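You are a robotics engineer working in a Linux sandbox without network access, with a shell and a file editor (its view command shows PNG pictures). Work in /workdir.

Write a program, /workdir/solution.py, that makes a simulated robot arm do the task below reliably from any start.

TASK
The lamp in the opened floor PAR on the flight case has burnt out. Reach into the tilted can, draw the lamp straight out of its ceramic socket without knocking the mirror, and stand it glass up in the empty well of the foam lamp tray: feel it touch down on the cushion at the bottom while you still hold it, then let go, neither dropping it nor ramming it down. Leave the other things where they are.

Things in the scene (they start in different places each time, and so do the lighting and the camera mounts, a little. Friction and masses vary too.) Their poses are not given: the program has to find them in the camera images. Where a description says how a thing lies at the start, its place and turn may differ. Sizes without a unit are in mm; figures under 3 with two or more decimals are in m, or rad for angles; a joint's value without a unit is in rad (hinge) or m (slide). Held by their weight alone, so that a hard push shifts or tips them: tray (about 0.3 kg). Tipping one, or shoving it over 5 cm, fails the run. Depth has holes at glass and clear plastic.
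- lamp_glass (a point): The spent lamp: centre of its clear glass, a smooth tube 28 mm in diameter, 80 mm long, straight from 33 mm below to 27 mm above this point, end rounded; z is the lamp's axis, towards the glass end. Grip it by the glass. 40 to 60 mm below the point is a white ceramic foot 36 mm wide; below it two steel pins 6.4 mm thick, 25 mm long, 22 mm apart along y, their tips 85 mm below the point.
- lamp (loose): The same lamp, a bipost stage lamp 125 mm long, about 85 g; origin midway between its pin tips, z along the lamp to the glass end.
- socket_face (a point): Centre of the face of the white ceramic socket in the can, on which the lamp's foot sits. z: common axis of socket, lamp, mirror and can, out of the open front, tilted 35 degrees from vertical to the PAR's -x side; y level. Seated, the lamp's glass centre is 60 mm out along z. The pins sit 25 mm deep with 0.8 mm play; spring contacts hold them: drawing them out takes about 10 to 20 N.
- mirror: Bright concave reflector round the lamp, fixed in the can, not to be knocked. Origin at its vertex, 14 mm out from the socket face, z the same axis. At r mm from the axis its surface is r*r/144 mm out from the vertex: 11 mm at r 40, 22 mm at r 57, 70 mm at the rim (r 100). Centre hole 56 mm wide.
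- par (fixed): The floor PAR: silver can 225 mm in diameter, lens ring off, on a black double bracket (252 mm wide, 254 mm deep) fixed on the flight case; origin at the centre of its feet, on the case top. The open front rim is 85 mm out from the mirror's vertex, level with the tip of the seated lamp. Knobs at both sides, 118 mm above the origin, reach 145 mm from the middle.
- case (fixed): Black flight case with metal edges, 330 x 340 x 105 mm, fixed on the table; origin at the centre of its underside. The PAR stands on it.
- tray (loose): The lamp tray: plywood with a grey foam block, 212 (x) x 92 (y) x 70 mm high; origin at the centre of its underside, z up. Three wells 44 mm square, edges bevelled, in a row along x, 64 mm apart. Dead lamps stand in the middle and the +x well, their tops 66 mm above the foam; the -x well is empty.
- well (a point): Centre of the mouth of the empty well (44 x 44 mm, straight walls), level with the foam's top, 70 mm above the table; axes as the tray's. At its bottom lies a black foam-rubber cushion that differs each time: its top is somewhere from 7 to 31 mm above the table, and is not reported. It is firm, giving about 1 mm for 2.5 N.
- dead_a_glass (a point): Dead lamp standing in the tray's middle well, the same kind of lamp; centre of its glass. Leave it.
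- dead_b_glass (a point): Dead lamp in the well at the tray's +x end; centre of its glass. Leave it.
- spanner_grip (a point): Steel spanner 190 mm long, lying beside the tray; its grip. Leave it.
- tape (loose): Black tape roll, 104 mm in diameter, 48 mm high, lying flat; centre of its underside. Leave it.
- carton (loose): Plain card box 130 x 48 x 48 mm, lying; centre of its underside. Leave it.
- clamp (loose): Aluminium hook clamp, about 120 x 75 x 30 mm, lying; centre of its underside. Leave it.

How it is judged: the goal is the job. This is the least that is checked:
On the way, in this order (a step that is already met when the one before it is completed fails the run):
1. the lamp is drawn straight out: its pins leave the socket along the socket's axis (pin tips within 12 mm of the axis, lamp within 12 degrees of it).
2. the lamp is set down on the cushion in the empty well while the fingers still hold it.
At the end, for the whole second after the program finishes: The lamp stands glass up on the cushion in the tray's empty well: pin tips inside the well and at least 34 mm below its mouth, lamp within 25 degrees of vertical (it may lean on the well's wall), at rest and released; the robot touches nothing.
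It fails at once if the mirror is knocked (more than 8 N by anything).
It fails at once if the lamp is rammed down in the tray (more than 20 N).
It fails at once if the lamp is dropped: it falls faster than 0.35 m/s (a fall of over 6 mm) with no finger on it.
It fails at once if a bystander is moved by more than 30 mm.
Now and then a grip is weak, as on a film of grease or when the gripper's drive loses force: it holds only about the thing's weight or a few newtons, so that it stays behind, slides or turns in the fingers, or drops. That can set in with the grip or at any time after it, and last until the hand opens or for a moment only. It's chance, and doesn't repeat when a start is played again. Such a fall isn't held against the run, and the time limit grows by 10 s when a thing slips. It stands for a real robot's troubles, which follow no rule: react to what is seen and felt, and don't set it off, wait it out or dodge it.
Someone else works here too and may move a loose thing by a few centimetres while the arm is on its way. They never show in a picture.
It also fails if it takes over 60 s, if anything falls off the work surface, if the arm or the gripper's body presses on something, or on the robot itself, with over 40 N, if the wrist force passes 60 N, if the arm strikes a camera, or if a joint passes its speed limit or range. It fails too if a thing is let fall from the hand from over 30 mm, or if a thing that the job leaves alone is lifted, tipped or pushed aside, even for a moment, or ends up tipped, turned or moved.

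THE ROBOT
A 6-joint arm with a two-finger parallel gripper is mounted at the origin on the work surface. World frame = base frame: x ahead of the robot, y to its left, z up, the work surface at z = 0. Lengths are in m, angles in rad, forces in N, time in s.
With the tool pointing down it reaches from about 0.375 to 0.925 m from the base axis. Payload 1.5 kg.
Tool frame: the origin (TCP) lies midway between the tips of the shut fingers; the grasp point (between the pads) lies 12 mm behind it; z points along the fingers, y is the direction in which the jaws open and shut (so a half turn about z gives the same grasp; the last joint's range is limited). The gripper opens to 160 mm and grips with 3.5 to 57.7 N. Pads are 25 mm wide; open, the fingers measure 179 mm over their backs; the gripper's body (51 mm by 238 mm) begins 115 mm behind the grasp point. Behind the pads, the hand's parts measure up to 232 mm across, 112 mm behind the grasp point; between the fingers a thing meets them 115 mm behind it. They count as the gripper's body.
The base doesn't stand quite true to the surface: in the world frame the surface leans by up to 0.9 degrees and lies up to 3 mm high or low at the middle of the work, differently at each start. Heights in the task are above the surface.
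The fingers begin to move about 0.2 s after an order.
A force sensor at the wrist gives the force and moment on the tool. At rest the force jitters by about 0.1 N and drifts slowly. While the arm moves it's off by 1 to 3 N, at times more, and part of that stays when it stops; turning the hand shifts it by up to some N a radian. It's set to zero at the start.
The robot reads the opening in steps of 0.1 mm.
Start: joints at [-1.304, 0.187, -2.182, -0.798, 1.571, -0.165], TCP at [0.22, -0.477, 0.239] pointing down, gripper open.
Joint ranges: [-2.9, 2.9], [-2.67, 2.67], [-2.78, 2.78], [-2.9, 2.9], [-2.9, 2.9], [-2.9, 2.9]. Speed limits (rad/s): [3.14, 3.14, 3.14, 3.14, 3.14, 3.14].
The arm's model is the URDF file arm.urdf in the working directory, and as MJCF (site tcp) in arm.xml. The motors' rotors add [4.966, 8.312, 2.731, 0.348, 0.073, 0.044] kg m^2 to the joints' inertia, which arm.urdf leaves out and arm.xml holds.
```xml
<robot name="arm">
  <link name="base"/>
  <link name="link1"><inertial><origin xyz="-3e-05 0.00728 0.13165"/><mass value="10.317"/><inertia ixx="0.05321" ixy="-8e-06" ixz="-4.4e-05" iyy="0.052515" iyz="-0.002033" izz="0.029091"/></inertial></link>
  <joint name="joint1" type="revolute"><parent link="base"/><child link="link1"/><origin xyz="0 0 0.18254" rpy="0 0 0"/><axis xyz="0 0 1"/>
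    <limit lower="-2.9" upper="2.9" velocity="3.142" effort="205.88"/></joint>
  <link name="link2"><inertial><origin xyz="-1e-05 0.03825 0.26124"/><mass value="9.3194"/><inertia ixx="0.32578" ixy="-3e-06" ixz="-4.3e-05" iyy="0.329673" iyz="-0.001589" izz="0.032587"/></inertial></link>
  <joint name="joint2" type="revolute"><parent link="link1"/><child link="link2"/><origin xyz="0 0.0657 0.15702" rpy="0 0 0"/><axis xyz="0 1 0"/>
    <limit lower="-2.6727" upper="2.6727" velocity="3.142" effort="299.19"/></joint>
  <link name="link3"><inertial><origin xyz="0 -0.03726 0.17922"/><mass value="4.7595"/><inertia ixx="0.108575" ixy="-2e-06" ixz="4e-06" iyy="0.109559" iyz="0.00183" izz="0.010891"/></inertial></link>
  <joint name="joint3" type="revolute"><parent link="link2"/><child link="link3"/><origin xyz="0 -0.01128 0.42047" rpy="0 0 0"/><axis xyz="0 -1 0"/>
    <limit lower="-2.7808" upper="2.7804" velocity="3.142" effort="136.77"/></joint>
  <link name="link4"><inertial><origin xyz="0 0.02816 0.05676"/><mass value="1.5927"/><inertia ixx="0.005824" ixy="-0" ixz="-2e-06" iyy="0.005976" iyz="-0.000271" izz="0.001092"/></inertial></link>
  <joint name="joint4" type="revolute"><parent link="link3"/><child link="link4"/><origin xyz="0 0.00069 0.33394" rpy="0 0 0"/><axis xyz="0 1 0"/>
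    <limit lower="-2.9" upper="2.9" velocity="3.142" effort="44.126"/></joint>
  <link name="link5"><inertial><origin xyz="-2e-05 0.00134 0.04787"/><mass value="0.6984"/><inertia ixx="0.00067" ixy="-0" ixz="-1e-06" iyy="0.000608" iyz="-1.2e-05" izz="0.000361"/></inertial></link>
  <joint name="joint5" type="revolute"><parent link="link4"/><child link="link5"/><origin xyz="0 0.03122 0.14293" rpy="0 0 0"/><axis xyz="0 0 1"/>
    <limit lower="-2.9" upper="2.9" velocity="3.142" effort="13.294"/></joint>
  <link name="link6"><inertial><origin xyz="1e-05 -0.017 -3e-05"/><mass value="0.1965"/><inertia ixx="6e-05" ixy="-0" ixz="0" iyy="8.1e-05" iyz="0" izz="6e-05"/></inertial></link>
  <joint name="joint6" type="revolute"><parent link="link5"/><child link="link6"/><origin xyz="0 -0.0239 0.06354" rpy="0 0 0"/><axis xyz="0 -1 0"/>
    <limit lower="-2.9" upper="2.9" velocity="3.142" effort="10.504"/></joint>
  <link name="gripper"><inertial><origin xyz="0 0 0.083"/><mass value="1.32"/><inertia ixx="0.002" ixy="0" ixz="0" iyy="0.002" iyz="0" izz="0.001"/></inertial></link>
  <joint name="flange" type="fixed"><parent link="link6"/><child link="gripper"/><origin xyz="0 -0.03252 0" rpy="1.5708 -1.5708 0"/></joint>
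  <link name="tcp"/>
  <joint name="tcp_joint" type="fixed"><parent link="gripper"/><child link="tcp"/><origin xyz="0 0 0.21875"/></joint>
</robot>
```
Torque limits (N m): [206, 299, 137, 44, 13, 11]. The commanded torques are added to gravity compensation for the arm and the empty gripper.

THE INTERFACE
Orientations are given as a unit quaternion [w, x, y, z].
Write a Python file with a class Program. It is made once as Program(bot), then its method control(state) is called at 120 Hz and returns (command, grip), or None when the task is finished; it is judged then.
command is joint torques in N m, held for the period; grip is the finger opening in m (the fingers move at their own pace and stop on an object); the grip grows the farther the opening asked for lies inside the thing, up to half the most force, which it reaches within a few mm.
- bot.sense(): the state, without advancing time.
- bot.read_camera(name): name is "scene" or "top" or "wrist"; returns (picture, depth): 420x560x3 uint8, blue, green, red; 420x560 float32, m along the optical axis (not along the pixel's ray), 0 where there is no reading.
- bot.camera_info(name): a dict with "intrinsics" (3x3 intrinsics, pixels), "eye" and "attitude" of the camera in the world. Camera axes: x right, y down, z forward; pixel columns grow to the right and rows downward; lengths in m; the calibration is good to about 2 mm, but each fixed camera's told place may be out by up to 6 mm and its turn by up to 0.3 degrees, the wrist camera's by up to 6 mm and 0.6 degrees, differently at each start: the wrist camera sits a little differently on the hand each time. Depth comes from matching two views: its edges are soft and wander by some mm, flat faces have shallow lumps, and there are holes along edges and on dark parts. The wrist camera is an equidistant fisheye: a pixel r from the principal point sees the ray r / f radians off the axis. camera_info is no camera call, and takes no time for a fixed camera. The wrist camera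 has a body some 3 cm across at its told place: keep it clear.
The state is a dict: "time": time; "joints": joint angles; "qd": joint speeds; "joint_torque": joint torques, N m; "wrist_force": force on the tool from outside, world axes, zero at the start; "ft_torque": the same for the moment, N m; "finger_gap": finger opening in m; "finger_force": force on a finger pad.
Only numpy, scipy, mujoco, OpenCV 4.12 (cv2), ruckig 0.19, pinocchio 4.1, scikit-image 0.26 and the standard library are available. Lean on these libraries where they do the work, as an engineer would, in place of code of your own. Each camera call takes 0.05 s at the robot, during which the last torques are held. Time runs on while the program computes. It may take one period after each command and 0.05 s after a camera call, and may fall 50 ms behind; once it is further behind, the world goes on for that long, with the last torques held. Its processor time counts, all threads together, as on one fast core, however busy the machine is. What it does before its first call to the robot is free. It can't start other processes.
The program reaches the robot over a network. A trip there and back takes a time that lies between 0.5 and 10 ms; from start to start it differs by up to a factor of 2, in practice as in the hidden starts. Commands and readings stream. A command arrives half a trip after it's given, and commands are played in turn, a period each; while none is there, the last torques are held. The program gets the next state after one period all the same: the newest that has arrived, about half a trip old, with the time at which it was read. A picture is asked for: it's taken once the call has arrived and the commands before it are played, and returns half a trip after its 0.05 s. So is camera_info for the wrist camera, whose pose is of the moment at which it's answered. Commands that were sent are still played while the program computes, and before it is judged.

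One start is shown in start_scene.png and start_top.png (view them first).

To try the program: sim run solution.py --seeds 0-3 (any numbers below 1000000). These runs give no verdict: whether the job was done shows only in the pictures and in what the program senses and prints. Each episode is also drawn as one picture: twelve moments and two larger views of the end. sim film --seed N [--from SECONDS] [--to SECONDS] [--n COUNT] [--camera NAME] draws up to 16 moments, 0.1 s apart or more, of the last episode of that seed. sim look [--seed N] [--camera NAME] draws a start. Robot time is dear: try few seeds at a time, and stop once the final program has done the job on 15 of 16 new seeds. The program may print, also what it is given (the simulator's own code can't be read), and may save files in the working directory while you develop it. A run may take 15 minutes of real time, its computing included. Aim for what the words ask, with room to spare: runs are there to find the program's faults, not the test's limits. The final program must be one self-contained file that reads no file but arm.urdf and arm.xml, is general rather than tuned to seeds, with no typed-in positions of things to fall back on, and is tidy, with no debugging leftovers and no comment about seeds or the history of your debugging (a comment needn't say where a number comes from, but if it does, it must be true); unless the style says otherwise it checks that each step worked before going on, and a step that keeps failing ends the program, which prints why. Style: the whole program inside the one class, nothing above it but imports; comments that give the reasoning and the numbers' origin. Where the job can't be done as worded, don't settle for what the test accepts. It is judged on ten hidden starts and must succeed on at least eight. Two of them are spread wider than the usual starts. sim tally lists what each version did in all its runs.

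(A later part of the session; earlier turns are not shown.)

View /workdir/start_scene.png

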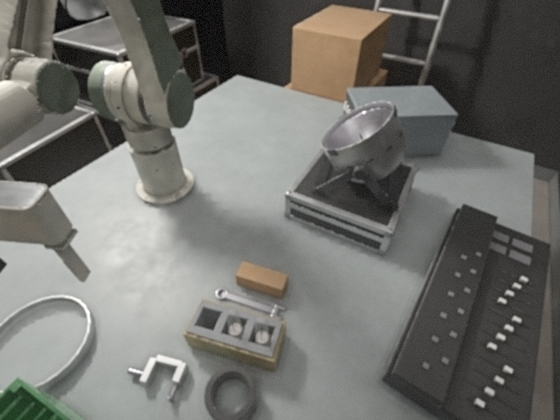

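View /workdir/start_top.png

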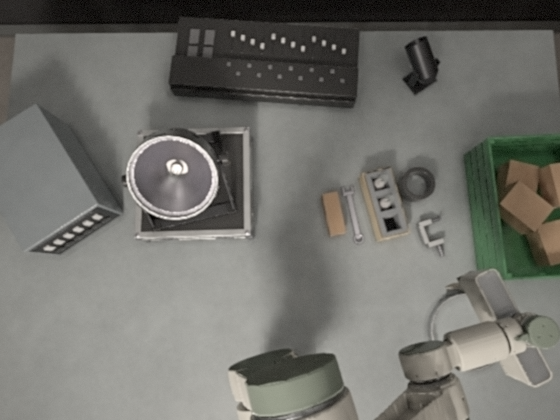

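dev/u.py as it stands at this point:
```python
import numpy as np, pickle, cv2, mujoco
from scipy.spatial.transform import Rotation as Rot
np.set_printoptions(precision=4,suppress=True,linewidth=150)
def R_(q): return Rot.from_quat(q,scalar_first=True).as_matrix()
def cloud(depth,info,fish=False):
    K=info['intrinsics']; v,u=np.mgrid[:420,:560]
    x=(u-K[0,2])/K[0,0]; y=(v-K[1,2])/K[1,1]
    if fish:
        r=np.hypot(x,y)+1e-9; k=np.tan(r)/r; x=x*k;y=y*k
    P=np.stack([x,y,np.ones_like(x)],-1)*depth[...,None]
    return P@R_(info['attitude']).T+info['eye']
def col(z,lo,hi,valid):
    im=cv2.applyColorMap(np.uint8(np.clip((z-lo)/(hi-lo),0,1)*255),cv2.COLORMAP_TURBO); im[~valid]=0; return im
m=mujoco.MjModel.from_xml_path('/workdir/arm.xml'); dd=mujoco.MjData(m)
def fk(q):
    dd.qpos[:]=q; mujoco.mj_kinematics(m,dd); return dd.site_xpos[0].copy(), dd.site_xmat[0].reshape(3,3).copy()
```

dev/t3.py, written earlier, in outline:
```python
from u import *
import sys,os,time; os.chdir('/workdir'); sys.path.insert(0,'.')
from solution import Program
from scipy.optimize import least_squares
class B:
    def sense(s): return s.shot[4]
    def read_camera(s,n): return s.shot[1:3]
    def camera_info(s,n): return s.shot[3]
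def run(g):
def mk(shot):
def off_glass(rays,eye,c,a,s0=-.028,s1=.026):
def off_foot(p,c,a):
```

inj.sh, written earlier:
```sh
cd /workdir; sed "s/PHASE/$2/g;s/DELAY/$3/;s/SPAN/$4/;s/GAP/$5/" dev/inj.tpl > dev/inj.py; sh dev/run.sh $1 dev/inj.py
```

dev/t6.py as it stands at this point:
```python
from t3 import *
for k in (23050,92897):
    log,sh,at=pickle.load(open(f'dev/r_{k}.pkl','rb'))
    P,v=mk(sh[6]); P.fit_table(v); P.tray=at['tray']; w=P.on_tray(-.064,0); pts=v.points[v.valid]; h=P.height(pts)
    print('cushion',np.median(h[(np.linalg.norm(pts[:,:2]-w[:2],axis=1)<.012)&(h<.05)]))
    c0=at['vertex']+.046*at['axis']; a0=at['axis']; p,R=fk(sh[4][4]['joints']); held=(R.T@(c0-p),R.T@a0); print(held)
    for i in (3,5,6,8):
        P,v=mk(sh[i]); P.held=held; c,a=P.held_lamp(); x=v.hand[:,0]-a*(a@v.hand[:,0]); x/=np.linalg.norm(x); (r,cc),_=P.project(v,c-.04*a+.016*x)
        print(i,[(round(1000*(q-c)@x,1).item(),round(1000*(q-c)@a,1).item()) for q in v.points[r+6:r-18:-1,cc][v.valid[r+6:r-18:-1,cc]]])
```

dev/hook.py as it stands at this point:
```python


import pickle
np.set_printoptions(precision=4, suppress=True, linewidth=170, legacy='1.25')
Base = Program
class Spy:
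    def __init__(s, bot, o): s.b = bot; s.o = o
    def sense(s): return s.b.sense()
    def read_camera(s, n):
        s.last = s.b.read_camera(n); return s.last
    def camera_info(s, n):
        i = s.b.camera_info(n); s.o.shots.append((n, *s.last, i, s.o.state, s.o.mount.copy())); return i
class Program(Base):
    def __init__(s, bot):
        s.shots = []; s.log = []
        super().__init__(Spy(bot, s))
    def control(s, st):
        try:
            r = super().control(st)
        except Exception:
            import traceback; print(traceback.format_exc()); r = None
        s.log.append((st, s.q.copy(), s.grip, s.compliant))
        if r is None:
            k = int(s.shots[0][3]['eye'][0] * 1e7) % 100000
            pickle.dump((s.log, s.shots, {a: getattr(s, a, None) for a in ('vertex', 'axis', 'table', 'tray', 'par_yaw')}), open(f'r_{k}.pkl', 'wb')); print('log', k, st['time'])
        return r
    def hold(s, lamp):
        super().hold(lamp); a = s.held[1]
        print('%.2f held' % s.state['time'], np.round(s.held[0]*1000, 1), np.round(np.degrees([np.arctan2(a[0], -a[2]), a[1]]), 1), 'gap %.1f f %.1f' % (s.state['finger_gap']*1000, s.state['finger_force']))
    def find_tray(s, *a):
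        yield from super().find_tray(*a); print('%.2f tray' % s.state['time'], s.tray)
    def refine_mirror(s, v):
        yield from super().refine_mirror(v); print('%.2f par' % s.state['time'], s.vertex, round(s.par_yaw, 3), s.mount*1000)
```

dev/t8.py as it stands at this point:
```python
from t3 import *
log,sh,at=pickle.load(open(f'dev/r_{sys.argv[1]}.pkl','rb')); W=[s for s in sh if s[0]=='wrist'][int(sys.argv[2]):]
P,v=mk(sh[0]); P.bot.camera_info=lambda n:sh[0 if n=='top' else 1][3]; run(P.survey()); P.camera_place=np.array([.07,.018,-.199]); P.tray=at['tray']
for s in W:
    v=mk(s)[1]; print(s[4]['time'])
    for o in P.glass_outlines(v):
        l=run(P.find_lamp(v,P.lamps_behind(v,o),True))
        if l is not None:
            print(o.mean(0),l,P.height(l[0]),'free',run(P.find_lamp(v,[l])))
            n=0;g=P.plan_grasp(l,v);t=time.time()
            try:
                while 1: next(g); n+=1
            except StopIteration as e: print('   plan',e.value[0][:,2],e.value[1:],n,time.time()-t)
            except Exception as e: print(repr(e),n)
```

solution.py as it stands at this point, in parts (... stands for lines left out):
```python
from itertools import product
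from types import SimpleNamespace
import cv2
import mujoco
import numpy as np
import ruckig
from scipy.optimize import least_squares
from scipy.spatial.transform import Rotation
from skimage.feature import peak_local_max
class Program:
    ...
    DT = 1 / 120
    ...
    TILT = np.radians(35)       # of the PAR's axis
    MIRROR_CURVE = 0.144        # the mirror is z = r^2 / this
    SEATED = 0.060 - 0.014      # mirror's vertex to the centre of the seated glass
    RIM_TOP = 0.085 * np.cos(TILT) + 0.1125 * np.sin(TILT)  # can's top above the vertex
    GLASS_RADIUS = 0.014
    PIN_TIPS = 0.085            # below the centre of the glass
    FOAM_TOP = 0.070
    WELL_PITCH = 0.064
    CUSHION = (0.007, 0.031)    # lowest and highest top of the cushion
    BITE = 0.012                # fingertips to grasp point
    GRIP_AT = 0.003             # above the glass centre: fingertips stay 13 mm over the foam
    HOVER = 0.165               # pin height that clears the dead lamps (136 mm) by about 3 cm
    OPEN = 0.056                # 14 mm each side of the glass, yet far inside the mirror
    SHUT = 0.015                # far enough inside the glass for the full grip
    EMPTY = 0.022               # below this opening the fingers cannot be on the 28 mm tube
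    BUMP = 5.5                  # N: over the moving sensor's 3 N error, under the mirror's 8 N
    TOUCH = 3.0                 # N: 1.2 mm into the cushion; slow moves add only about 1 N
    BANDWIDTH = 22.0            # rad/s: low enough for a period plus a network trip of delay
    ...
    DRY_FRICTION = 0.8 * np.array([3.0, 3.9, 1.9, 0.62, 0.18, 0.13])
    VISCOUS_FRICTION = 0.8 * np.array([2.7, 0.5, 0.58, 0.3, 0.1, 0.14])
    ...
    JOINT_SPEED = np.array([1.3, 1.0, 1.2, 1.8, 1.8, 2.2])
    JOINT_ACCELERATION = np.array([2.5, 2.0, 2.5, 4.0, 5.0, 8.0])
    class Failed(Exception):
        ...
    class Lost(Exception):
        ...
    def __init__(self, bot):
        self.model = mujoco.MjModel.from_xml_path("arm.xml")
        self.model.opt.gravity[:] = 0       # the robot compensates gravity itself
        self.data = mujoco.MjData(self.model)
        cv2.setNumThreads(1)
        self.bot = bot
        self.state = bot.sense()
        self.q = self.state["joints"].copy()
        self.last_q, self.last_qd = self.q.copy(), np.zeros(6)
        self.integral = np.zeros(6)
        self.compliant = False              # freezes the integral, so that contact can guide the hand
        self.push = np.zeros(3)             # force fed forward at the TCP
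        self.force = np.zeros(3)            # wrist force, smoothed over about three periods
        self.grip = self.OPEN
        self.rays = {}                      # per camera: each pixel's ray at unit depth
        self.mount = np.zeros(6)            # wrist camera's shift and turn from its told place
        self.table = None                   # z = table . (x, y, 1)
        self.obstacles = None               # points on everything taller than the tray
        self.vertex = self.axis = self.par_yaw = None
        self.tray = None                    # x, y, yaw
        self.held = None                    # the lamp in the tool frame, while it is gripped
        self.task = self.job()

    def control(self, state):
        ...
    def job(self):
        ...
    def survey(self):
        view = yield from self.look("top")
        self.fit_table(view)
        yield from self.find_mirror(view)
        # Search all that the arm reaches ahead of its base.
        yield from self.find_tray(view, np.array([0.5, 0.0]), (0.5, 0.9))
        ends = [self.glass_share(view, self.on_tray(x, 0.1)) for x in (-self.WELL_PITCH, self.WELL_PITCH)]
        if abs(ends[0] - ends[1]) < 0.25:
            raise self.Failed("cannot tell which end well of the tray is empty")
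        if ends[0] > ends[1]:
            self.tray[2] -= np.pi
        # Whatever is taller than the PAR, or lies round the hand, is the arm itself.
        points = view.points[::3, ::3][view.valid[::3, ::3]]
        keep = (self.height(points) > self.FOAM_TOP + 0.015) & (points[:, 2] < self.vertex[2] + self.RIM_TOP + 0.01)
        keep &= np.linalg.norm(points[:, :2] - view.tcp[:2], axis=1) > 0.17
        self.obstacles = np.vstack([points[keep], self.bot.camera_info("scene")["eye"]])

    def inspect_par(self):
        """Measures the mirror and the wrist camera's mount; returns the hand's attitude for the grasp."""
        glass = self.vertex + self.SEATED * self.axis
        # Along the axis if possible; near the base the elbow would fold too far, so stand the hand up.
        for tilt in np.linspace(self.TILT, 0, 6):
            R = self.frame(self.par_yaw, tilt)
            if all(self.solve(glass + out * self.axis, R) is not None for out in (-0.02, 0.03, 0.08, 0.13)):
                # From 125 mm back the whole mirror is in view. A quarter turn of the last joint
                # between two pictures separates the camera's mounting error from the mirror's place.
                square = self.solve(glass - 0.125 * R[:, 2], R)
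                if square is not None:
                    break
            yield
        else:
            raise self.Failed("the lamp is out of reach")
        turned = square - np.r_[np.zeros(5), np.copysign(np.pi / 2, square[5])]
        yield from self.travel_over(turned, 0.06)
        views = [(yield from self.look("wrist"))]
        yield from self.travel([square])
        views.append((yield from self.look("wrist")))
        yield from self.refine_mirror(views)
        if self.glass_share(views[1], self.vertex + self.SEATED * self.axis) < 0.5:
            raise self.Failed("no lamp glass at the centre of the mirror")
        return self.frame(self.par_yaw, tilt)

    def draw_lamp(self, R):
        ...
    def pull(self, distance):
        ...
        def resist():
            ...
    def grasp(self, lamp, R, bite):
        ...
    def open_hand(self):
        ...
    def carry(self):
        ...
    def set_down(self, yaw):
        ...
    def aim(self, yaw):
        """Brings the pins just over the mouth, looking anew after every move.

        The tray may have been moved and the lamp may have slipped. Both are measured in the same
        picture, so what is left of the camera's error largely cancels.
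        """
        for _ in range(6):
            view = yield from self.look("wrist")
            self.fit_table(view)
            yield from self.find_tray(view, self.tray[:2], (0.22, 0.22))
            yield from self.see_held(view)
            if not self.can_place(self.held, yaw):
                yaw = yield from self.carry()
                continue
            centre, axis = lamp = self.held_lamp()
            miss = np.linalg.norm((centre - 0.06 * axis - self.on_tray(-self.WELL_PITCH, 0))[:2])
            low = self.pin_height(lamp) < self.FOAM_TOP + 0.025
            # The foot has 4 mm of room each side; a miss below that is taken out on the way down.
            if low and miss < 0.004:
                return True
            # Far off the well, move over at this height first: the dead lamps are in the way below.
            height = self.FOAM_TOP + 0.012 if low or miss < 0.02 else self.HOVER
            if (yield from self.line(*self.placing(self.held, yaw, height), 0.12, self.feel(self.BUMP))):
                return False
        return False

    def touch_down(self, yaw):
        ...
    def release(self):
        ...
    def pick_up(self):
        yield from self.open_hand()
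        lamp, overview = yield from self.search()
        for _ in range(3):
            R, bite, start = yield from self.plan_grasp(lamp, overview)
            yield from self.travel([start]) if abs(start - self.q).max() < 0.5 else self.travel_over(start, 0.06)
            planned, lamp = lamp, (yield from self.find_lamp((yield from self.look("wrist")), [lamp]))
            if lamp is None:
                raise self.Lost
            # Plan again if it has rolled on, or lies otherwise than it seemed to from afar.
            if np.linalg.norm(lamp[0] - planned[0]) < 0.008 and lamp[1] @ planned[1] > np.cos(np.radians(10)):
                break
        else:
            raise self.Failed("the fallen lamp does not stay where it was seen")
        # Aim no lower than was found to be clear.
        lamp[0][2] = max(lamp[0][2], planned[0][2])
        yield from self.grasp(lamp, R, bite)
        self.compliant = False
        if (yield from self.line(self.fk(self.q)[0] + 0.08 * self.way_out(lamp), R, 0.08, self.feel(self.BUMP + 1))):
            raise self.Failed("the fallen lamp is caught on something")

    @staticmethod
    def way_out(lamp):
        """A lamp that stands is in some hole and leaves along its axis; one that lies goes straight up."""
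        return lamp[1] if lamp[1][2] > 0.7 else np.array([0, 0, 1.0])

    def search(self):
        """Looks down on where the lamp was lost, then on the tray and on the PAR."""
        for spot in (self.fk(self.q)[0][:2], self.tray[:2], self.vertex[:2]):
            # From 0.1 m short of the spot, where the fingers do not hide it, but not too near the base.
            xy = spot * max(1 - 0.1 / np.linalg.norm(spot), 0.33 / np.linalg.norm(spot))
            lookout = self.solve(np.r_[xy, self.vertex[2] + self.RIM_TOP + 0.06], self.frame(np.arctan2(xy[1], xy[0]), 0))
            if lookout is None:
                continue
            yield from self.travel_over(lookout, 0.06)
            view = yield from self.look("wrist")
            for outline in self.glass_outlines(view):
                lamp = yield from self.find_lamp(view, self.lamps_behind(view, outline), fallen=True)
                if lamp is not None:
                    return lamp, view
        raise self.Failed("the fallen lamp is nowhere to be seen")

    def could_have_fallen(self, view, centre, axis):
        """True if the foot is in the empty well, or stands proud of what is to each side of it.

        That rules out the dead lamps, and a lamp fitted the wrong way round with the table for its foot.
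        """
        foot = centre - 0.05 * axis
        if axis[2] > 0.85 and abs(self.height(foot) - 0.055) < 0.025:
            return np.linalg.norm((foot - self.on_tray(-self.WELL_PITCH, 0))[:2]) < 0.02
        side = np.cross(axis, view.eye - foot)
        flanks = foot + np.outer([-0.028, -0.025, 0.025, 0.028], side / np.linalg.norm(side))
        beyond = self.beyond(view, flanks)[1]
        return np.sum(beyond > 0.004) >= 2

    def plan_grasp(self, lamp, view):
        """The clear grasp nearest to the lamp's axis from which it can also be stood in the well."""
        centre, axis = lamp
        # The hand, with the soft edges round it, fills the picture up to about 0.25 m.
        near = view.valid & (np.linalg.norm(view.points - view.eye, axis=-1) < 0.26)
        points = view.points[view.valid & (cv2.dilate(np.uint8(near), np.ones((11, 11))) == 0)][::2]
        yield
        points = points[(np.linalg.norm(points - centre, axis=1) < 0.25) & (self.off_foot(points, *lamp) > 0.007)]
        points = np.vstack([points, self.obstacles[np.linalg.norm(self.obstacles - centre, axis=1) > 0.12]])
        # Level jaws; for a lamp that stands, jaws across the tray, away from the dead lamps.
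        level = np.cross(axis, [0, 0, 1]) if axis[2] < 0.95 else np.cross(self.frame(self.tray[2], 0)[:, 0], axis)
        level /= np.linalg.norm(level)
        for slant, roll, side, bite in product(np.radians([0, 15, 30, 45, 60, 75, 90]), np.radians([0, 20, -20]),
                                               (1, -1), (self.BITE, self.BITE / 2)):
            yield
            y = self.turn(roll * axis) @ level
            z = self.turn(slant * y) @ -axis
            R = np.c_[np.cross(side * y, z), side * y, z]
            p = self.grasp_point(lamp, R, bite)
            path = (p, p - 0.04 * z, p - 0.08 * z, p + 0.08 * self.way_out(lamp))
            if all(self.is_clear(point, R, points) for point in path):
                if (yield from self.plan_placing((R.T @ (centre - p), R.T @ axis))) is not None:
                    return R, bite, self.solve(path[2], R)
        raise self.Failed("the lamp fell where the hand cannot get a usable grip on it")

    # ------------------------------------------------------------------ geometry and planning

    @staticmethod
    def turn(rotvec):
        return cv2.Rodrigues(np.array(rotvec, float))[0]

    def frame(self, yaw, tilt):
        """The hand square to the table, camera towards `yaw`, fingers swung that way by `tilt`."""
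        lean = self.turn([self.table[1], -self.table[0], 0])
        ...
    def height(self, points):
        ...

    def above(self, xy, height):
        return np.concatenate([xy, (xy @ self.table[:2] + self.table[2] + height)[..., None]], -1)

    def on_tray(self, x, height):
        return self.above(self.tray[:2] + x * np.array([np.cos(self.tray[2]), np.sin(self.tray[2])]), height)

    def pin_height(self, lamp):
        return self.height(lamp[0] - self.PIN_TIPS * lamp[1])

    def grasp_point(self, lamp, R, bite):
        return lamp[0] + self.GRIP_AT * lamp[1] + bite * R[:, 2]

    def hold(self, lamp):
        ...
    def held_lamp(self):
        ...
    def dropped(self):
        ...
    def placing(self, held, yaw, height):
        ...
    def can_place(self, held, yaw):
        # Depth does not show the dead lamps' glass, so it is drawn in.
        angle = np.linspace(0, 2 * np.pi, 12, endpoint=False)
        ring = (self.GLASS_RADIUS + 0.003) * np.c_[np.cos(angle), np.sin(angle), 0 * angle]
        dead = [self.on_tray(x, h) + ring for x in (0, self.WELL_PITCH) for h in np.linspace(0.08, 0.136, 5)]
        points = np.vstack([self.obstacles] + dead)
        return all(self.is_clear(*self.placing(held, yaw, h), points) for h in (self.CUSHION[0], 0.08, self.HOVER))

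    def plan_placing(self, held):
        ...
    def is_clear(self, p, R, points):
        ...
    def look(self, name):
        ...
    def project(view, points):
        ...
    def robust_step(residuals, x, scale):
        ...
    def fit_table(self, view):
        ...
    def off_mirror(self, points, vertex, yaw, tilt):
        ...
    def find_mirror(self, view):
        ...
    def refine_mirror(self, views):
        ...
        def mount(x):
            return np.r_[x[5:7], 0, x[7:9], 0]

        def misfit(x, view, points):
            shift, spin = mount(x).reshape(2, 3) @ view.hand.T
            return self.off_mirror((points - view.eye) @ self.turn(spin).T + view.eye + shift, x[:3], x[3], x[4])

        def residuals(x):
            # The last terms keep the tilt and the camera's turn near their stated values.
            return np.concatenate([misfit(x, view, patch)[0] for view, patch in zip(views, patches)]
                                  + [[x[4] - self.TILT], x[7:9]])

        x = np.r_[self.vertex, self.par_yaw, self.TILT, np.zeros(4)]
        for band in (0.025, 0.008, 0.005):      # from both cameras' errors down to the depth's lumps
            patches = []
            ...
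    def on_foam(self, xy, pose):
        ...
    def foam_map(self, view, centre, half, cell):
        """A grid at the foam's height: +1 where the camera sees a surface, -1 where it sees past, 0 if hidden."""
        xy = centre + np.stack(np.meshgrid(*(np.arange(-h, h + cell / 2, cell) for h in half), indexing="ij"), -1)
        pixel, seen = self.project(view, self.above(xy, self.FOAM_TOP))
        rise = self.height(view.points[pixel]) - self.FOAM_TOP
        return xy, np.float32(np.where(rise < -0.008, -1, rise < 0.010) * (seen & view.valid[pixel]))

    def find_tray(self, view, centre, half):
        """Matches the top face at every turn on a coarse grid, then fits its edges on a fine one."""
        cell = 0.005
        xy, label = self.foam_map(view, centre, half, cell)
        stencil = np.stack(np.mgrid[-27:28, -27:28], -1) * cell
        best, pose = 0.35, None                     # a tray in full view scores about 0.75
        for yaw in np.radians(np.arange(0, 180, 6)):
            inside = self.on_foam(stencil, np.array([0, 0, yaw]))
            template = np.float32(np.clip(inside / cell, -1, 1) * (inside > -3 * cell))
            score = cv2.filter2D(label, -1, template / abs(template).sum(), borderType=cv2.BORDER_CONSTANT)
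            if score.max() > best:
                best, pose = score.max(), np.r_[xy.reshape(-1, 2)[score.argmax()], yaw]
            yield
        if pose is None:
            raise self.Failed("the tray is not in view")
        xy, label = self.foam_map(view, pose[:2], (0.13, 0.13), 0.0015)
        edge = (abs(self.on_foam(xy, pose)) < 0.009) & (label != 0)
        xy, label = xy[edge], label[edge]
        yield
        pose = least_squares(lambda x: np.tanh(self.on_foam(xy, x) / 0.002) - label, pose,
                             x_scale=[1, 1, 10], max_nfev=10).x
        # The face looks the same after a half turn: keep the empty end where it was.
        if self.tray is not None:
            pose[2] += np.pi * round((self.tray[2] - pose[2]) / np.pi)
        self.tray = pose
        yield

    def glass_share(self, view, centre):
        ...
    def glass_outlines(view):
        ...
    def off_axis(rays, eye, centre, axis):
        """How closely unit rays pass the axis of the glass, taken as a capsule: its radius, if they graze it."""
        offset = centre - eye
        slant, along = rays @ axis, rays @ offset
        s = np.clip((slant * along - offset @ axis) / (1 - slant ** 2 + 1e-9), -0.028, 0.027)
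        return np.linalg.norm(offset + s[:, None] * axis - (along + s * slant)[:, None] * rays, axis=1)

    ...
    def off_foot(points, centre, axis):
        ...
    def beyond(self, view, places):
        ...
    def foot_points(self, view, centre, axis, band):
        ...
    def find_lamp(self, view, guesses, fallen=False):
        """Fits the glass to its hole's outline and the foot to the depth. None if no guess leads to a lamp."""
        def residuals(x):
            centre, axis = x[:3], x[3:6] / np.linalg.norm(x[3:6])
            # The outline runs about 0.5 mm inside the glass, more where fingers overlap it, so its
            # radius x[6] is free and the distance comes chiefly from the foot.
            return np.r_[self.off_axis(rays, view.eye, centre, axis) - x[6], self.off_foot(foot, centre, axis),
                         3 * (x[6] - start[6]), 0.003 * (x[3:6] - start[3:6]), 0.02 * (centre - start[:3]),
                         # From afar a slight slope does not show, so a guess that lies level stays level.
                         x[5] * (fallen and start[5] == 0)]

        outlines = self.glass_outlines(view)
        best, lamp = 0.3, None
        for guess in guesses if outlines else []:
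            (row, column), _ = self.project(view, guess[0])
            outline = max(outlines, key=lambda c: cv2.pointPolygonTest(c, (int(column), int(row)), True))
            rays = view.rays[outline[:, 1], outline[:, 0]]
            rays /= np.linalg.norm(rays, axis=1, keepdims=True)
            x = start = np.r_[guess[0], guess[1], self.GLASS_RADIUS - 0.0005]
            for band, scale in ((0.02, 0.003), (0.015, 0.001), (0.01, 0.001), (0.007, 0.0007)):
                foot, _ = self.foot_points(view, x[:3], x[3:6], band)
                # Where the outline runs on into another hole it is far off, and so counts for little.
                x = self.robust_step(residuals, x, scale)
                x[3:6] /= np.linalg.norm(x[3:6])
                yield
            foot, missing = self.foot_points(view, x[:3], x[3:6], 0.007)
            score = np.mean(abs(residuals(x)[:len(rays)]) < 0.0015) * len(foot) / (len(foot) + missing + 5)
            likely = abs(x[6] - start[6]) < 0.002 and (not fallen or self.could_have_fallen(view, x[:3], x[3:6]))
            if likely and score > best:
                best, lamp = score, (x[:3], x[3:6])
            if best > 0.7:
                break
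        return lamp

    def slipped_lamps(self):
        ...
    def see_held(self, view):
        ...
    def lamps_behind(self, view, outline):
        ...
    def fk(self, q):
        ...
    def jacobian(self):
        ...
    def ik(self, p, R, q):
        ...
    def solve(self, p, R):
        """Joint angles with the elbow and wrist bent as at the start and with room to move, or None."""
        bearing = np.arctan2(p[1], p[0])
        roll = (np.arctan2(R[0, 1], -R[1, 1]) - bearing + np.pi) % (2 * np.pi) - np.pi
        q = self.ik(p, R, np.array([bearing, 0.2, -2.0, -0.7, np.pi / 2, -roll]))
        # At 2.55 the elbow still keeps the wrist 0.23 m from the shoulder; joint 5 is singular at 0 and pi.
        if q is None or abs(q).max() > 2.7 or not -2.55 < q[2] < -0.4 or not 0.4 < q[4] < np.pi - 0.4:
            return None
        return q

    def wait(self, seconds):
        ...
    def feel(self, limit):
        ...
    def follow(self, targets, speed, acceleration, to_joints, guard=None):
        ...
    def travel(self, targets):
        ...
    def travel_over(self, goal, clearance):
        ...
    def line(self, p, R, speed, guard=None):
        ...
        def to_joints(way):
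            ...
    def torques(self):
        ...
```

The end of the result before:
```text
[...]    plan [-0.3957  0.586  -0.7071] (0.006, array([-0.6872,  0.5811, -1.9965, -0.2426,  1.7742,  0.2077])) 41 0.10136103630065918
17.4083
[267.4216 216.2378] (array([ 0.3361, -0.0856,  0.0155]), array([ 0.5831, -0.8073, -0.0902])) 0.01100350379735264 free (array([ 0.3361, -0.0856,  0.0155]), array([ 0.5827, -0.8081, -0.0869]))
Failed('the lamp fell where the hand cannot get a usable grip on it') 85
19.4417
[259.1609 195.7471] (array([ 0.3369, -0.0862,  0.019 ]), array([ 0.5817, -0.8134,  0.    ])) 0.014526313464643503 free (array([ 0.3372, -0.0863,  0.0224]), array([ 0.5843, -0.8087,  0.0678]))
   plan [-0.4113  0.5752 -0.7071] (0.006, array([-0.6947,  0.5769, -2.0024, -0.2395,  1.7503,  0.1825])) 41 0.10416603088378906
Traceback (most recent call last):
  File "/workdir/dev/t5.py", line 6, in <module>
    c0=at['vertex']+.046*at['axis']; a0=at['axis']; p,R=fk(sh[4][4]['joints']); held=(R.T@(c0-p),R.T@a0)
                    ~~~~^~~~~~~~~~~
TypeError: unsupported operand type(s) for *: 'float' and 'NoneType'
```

```bash
cd /workdir; python3 - <<'E'
s=open('solution.py').read()
a=s.index("            # The outline runs about 0.5 mm"); b=s.index("        outlines = self.glass_outlines(view)")
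s=s[:a]+'''            return np.r_[
                self.off_axis(rays, view.eye, centre, axis) - x[6],
                self.off_foot(foot, centre, axis),
                # The outline runs about 0.5 mm inside the glass, more where the fingers overlap it,
                # so its radius x[6] may give a little and the distance comes chiefly from the foot.
                3 * (x[6] - start[6]),
                # What the picture leaves open stays as guessed.
                0.02 * (centre - start[:3]), 0.003 * (x[3:6] - start[3:6]),
                # From afar a slight slope does not show, so a fallen lamp guessed level stays level.
                x[5] * (fallen and start[5] == 0),
                # Resting on the table on its foot and its tip, the glass has its centre 15 mm up.
                10 * min(self.height(centre) - 0.015, 0)]

'''+s[b:]
open('solution.py','w').write(s)
E
cd dev; python3 t8.py 45905 3; sh inj.sh 10 carry 1.5 0.4 0.034;  sh inj.sh 11 pull 1.6 0.4 0.034; sh inj.sh 12 touch_down 0.2 0.4 0.034
```

```text
14.1917
[218.4321 281.8889] (array([ 0.3466, -0.0804,  0.0194]), array([ 0.5585, -0.8295,  0.0001])) 0.014959432862123964 free (array([ 0.3467, -0.0805,  0.0194]), array([ 0.56  , -0.8285,  0.0083]))
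   plan [-0.3949  0.5865 -0.7072] (0.006, array([-0.6877,  0.5801, -1.9968, -0.2422,  1.7747,  0.2083])) 41 0.07406830787658691
17.4083
[267.4216 216.2378] (array([ 0.3372, -0.0877,  0.0188]), array([ 0.5784, -0.8154, -0.0247])) 0.014352986751542 free (array([ 0.3362, -0.0857,  0.0156]), array([ 0.5827, -0.8086, -0.0815]))
   plan [-0.4191  0.5908 -0.6895] (0.006, array([-0.7008,  0.5968, -1.9721, -0.2042,  1.7531,  0.1764])) 41 0.17409992218017578
19.4417
[259.1609 195.7471] (array([ 0.3368, -0.086 ,  0.0195]), array([ 0.5811, -0.8138,  0.0001])) 0.014988440820762183 free (array([ 0.3372, -0.0863,  0.0225]), array([ 0.5842, -0.8086,  0.0697]))
   plan [-0.4109  0.5754 -0.7072] (0.006, array([-0.6949,  0.5755, -2.0029, -0.2388,  1.7507,  0.1829])) 41 0.11184024810791016
seed 10: ran (16.6 s)
  peaks (forces smoothed over 0.04 s; joint_speed as a share of its limit): {'wrist_N': 6.51, 'joint_speed': 0.71}
  printed:
    0.47 tray [ 0.5445 -0.2476  0.2389]
    5.43 par [0.6261 0.2377 0.2146] -0.051 [ 1.8918  4.1693  0.      0.2973 -0.499   0.    ]
    8.07 held [-0.1 -0.1 -8.9] [-0.  0.] gap 27.3 f 28.8
    9.48 held [-0.1 -0.8 -7.4] [-1.6  0.1] gap 27.3 f 28.8
    The lamp got away; looking for it.
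    14.59 found (array([ 0.4709, -0.1439,  0.0173]), array([0.9988, 0.049 , 0.    ]))
    Stopped: the lamp fell where the hand cannot get a usable grip on it.
    log 45905 15.3
seed 10 drawn, picture: /workdir/pics/film_24_10.png
1 run
seed 11: ran (31.11 s, 0.08 s of it while the program computed)
  peaks (forces smoothed over 0.04 s; joint_speed as a share of its limit): {'wrist_N': 7.15, 'joint_speed': 0.71}
  printed:
    0.47 tray [ 0.498  -0.2749  2.8887]
    4.79 par [0.4491 0.172  0.2087] -0.048 [ 3.1561 -2.574   0.      1.3356  0.3684  0.    ]
    7.37 held [ 1.3  0.2 -9.2] [-28.  -0.] gap 27.3 f 28.8
    8.79 held [ 1.1 -1.3 -5.2] [-33.7  -1.4] gap 27.3 f 28.8
    The lamp got away; looking for it.
    11.82 found (array([ 0.5012, -0.268 ,  0.095 ]), array([ 0.1825, -0.6116,  0.7699]))
    11.84 plan [-0.1825  0.6116 -0.7699] (0.012, array([-0.8214,  0.7322, -1.3644,  0.1133,  1.8577,  0.3639]))
    14.21 plan [ 0.0063 -0.0417 -0.9991] (0.012, array([-0.6367,  0.4495, -2.1593, -1.0679,  1.541 , -0.3844]))
    18.92 held [-0.1 -0.1 -8.9] [1.  1.6] gap 27.4 f 28.5
    22.88 tray [ 0.5024 -0.2788 -0.2574]
    22.91 held [ 0.3 -1.  -8.8] [0.3 0.6] gap 27.4 f 28.5
    24.41 tray [ 0.5031 -0.2785 -0.2628]
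    24.44 held [ 0.4 -1.1 -8.9] [0.2 0.4] gap 27.4 f 28.5
    27.69 held [ 0.2 -1.  -8.5] [0.5 0.5] gap 27.4 f 28.5
    Touched down with 3.6 N, pins 61 mm below the mouth.
    Done: the lamp stands in the well.
    log 36336 29.725
seed 11 drawn, picture: /workdir/pics/film_25_11.png
1 run
seed 12: ran (38.27 s, 0.1 s of it while the program computed)
  peaks (forces smoothed over 0.04 s; joint_speed as a share of its limit): {'wrist_N': 7.57, 'joint_speed': 0.71}
  printed:
    0.47 tray [0.5405 0.2393 2.866 ]
    4.35 par [ 0.4818 -0.2009  0.2226] -0.254 [-3.7441  0.323   0.     -1.5969  1.0196  0.    ]
    7.03 held [ 0.9 -0.1 -9. ] [-21.  -0.] gap 27.3 f 28.9
    8.44 held [ 0.9 -0.4 -5.6] [-24.1  -1. ] gap 27.3 f 28.8
    12.53 tray [ 0.5454  0.2352 -0.2731]
    12.56 held [ 0.5 -0.7 -4.9] [-24.2  -1.1] gap 27.3 f 28.8
    13.97 tray [ 0.5453  0.2348 -0.2733]
    14.00 held [ 0.9 -0.7 -5.5] [-24.3  -1.1] gap 27.3 f 28.8
    The lamp got away; looking for it.
    18.98 found (array([0.4946, 0.2499, 0.1181]), array([-0.084 , -0.1162,  0.9897]))
    18.99 plan [ 0.084   0.1162 -0.9897] (0.012, array([ 0.2534,  0.3511, -2.313 , -1.2044,  1.6623,  0.5335]))
    The lamp got away; looking for it.
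    22.80 found (array([0.4913, 0.2504, 0.1024]), array([ 0.1541, -0.0359,  0.9874]))
    22.82 plan [-0.1541  0.0359 -0.9874] (0.012, array([ 0.2662,  0.4048, -2.0254, -0.7194,  1.6461,  0.5348]))
    26.62 held [-0.3 -0.2 -8.8] [1.5 0.4] gap 27.3 f 28.8
    30.20 tray [ 0.543   0.2366 -0.2707]
    30.23 held [-0.7 -0.6 -6.2] [0.3 0.2] gap 27.3 f 28.8
    31.70 tray [ 0.5428  0.2362 -0.2784]
    31.73 held [-0.7 -0.6 -6.1] [0.3 0.2] gap 27.3 f 28.8
    34.84 held [-0.9 -0.5 -5.9] [0.5 0.2] gap 27.3 f 28.8
    Touched down with 4.2 N, pins 58 mm below the mouth.
    Done: the lamp stands in the well.
    log 11167 36.8667
seed 12 drawn, picture: /workdir/pics/film_26_12.png
1 run
```

```bash
cd /workdir/dev; python3 - <<'E'
from u import *
W=[]
for k,ii in ((45905,[3]),(36336,[3]),(11167,[5,6])):
    w=[s for s in pickle.load(open(f'r_{k}.pkl','rb'))[1] if s[0]=='wrist']; print([s[4]['time'] for s in w]); W+=[w[i] for i in ii]
cv2.imwrite('a.png',np.vstack([np.hstack([s[1] for s in W]),np.hstack([col(cloud(s[2],s[3],True)[...,2],*r,s[2]>0) for s,r in zip(W,[(0,.1),(.15,.3),(0,.1),(0,.1)])])]))
E
for k in 45905 36336 11167; do cp r_$k.pkl r_k$k.pkl; done
```

View /workdir/dev/a.png

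```text
[3.9833, 5.25, 9.3917, 14.4583]
[3.3417, 4.6083, 8.6917, 11.5667, 14.1, 16.7583, 22.55, 24.0833, 27.6, 29.6583]
[2.9, 4.1667, 8.35, 12.1917, 13.6417, 17.2417, 18.75, 20.6583, 22.5417, 24.475, 29.875, 31.3667, 34.75, 36.8083]
```

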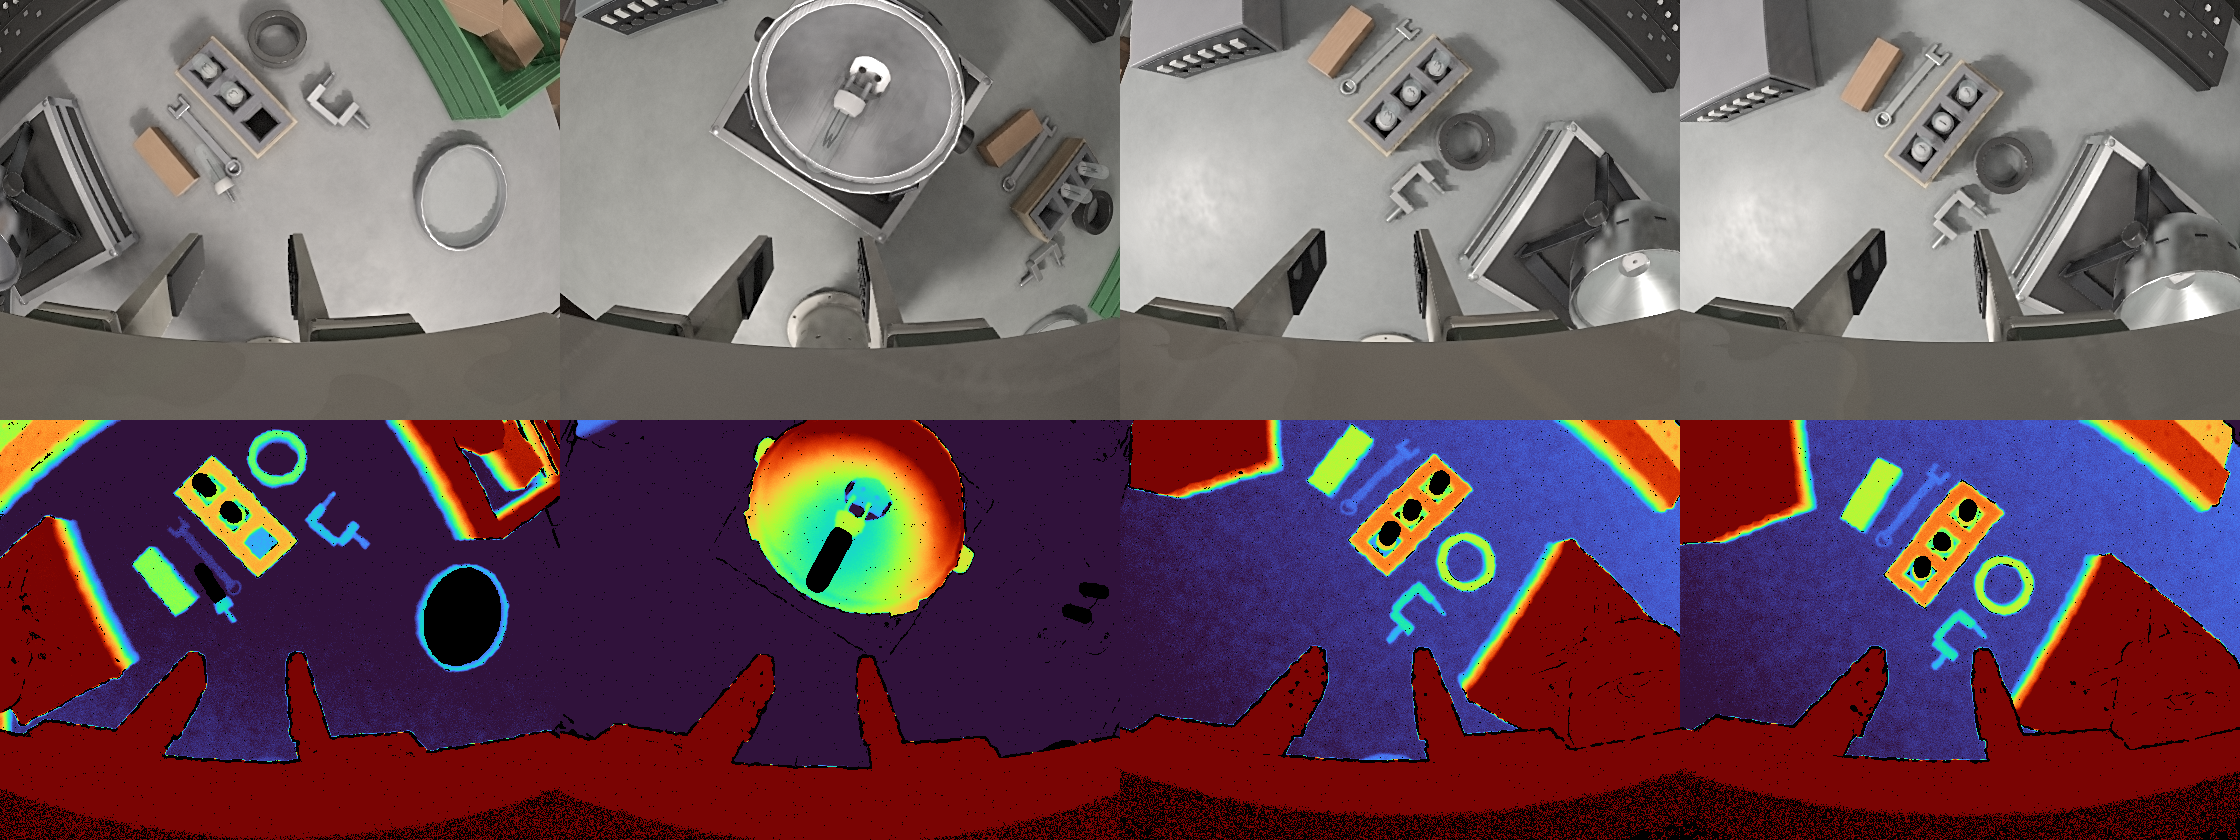

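```bash
cd /workdir; python3 - <<'E'
s=open('solution.py').read()
def rep(a,b):
    global s
    assert s.count(a)==1,(s.count(a),a); s=s.replace(a,b)
rep('''        for spot in (self.fk(self.q)[0][:2], self.tray[:2], self.vertex[:2]):
''','''        lost, tray_seen = self.fk(self.q)[0][:2], False
        for spot in (lost, self.tray[:2], (self.tray[:2] + self.vertex[:2]) / 2, self.vertex[:2]):
''')
rep('''"""Looks down on where the lamp was lost, then on the tray and on the PAR."""''','''"""Looks down on where the lamp was lost, then along the way from the tray to the PAR."""''')
rep('''            for outline in self.glass_outlines(view):
                lamp = yield''','''            self.fit_table(view)
            # The dead lamps look just the same, so touch nothing before knowing where the tray is now.
            tray_seen = tray_seen or (yield from self.find_tray(view, self.tray[:2]))
            if not tray_seen:
                continue
            for outline in self.glass_outlines(view):
                if any(self.within(view, outline, dead) > -3 for dead in self.dead_lamps()):
                    continue
                lamp = yield''')
rep('''        That rules out the dead lamps, and a lamp fitted the wrong way round with the table for its foot.''','''        That rules out a lamp fitted the wrong way round, with the table taken for its foot.''')
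rep('''            (row, column), _ = self.project(view, guess[0])
            outline = max(outlines, key=lambda c: cv2.pointPolygonTest(c, (int(column), int(row)), True))
''','''            outline = max(outlines, key=lambda c: self.within(view, c, guess[0]))
''')
rep('''    @staticmethod
    def off_axis(''','''    def within(self, view, outline, point):
        """By how many pixels the point is seen inside the outline."""
        (row, column), _ = self.project(view, point)
        return cv2.pointPolygonTest(outline, (int(column), int(row)), True)

    @staticmethod
    def off_axis(''')
rep('''        s = np.clip((slant * along - offset @ axis) / (1 - slant ** 2 + 1e-9), -0.028, 0.027)
''','''        cos, sin = abs(slant), np.sqrt(1 - slant ** 2 + 1e-9)
        # The lower end is not round: the tube ends at 33 mm and narrows to a radius of about 11.5 mm
        # (measured) at 40 mm. End the capsule where its round cap reaches as far as those two edges.
        base = np.maximum(0.033 - 0.014 * (1 - cos) / sin, 0.040 - (0.014 - 0.0115 * cos) / sin)
        s = np.clip((slant * along - offset @ axis) / sin ** 2, -base, 0.027)
''')
rep('''    def pin_height(self, lamp):''','''    def dead_lamps(self):
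        """The centres of their glass: 40 mm below their tops, which are 66 mm over the foam."""
        return np.array([self.on_tray(x, self.FOAM_TOP + 0.026) for x in (0, self.WELL_PITCH)])

    def pin_height(self, lamp):''')
rep('''        dead = [self.on_tray(x, h) + ring for x in (0, self.WELL_PITCH) for h in np.linspace(0.08, 0.136, 5)]
''','''        dead = [centre + ring + [0, 0, z] for centre in self.dead_lamps() for z in np.linspace(-0.02, 0.04, 5)]
''')
rep('''    def find_tray(self, view, centre, half):
        """Matches the top face at every turn on a coarse grid, then fits its edges on a fine one."""''','''    def find_tray(self, view, centre, half=(0.22, 0.22)):
        """Matches the top face at every turn on a coarse grid, then fits its edges on a fine one.

        The usual window allows for the tray having been moved by 10 cm. False if it is not there.
        """''')
rep('''            raise self.Failed("the tray is not in view")
''','''            return False
''')
rep('''        self.tray = pose
        yield
''','''        self.tray = pose
        yield
        return True
''')
rep('''        yield from self.find_tray(view, np.array([0.5, 0.0]), (0.5, 0.9))
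''','''        if not (yield from self.find_tray(view, np.array([0.5, 0.0]), (0.5, 0.9))):
            raise self.Failed("no tray in the top camera's picture")
''')
rep('''            yield from self.find_tray(view, self.tray[:2], (0.22, 0.22))
''','''            if not (yield from self.find_tray(view, self.tray[:2])):
                raise self.Failed("the wrist camera does not find the tray")
''')
rep('''            planned, lamp = lamp, (yield from self.find_lamp((yield from self.look("wrist")), [lamp]))
            if lamp is None:
''','''            guesses = [(lamp[0] + shift * lamp[1], lamp[1]) for shift in (0, -0.02, 0.02)]
            planned, lamp = lamp, (yield from self.find_lamp((yield from self.look("wrist")), guesses))
            if lamp is None or np.linalg.norm(self.dead_lamps() - lamp[0], axis=1).min() < 2 * self.GLASS_RADIUS:
''')
rep('''            yield from self.travel([start]) if abs(start - self.q).max() < 0.5 else self.travel_over(start, 0.06)
''','''            if abs(start - self.q).max() < 0.5:
                yield from self.travel([start])
            else:
                yield from self.travel_over(start, 0.06)
''')
rep('''        for slant, roll, side, bite in product(np.radians([0, 15, 30, 45, 60, 75, 90]), np.radians([0, 20, -20]),
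                                               (1, -1), (self.BITE, self.BITE / 2)):
            yield
''','''        for slant, roll, side, bite in product(np.radians([0, 15, 30, 45, 60, 75, 90]), np.radians([0, 20, -20]),
                                               (1, -1), (self.BITE, 0.005, 0.001)):
            # A short bite keeps the fingertips off the table, but the pads must reach past the lamp's axis.
            if bite < self.BITE and (slant < 0.5 or bite * np.sin(slant) + 0.0125 * np.cos(slant) < 0.0045):
                continue
            yield
''')
# a second, tighter elbow limit for a PAR very near the base
rep('''        for tilt in np.linspace(self.TILT, 0, 6):
''','''        # Only if that is not enough is the elbow let to within 0.1 rad of its stop.
        for self.fold, tilt in product((self.fold, 2.68), np.linspace(self.TILT, 0, 6)):
''')
rep('''        # At 2.55 the elbow still keeps the wrist 0.23 m from the shoulder; joint 5 is singular at 0 and pi.
        if q is None or abs(q).max() > 2.7 or not -2.55 < q[2]''','''        # The arm is singular with the elbow straight, and with joint 5 at 0 or pi.
        if q is None or abs(q).max() > 2.7 or not -self.fold < q[2]''')
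rep('''        self.grip = self.OPEN
        self.rays''','''        self.grip = self.OPEN
        self.fold = 2.55                    # most elbow bend planned: keeps the wrist 0.23 m from the shoulder
        self.camera_place = None            # of the wrist camera, in the tool frame
        self.rays''')
open('solution.py','w').write(s)
E
sed -i "s/yield from super().find_tray(\*a); print('%.2f tray' % s.state\['time'\], s.tray)/r = yield from super().find_tray(*a); print('%.2f tray' % s.state['time'], r, s.tray); return r/" dev/hook.py
cd dev; sed -i "s/v=mk(s)\[1\]; print(s\[4\]\['time'\])/v=mk(s)[1]; P.fit_table(v); print(s[4]['time'],run(P.find_tray(v,P.tray[:2])),P.tray)/; s/        l=run/        if any(P.within(v,o,d)>-3 for d in P.dead_lamps()): continue\n        l=run/; s/for s in W:/for s in W[:1]:/" t8.py
python3 t8.py k45905 3; python3 t8.py k36336 3; python3 t8.py k11167 5
cat > t9.py <<'E'
from t3 import *
for k in (69628,20645,30903,79332,'k11167','k36336'):
    log,sh,at=pickle.load(open(f'dev/r_{k}.pkl','rb')); W=[s for s in sh if s[0]=='wrist']
    st=[l[0] for l in log if l[0]['finger_force']>20][5]
    c0=at['vertex']+.046*at['axis']; a0=at['axis']; p,R=fk(st['joints']); held=(R.T@(c0-p),R.T@a0); out=[]
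    ang=lambda a:np.degrees(np.arctan2(a[0],-a[2]))
    for s in W[2:5 if k!='k36336' else 3]:
        P,v=mk(s); P.table=at['table']; P.held=held; run(P.see_held(v))
        out.append('%s %.1f'%(np.round((P.held[0]-held[0]-.06*(P.held[1]-held[1]))*1000,1),ang(P.held[1])-ang(held[1])))
    print(k,round(ang(held[1])),*out,sep=' | ')
E
python3 t9.py
```

```text
14.4583 True [ 0.5454 -0.2494  0.2362]
[208.6818 162.0341] (array([ 0.4707, -0.1439,  0.0172]), array([ 0.9987,  0.05  , -0.    ])) 0.018584303602105487 free (array([ 0.4706, -0.1437,  0.0163]), array([ 0.9984,  0.054 , -0.0188]))
Failed('the lamp fell where the hand cannot get a usable grip on it') 91
11.5667 True [ 0.5036 -0.2748 -0.2804]
[268.3243 139.6757] (array([0.361 , 0.1784, 0.215 ]), array([-0.9996,  0.029 ,  0.0001])) 0.2213986794989106 free (array([0.3609, 0.1783, 0.2193]), array([-0.9954,  0.0274,  0.0913]))
Failed('the lamp fell where the hand cannot get a usable grip on it') 91
17.2417 True [ 0.5399  0.2368 -0.2716]
[269.1406 112.4844] (array([0.4914, 0.2505, 0.1079]), array([ 0.1343, -0.0539,  0.9895])) 0.10247861927812052 free (array([0.4916, 0.2506, 0.1053]), array([ 0.135 , -0.0501,  0.9896]))
   plan [-0.1343  0.0539 -0.9895] (0.012, array([ 0.259 ,  0.3859, -2.0521, -0.7504,  1.6574,  0.5242])) 2 0.044283151626586914
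69628 | 0 | [ 0.4 -0.2  1. ] -0.2 | [ 0.7 -0.2  0.9] -0.4 | [ 0.8 -0.3  1.2] -0.5
20645 | 0 | [ 0.1 -0.2  0.2] -0.3 | [ 0.7 -0.5  0.1] -0.4 | [ 0.7 -0.1  0.4] -0.7
30903 | 0 | [0.7 0.3 1. ] -0.8 | [0.9 0.1 0.7] -0.8 | [0.8 0.2 0.9] -0.9
79332 | -14 | [1.1 0.1 0.5] -0.9 | [0.6 0.1 1.4] -0.5 | [1.1 0.  0.7] -0.8
k11167 | -21 | [0.3 0.1 1. ] -0.4 | [-0.1  0.1  1.4] -0.1 | [0.2 0.4 1.1] -0.1
k36336 | -28 | [ 0.8 -0.4  0.1] -0.6
```

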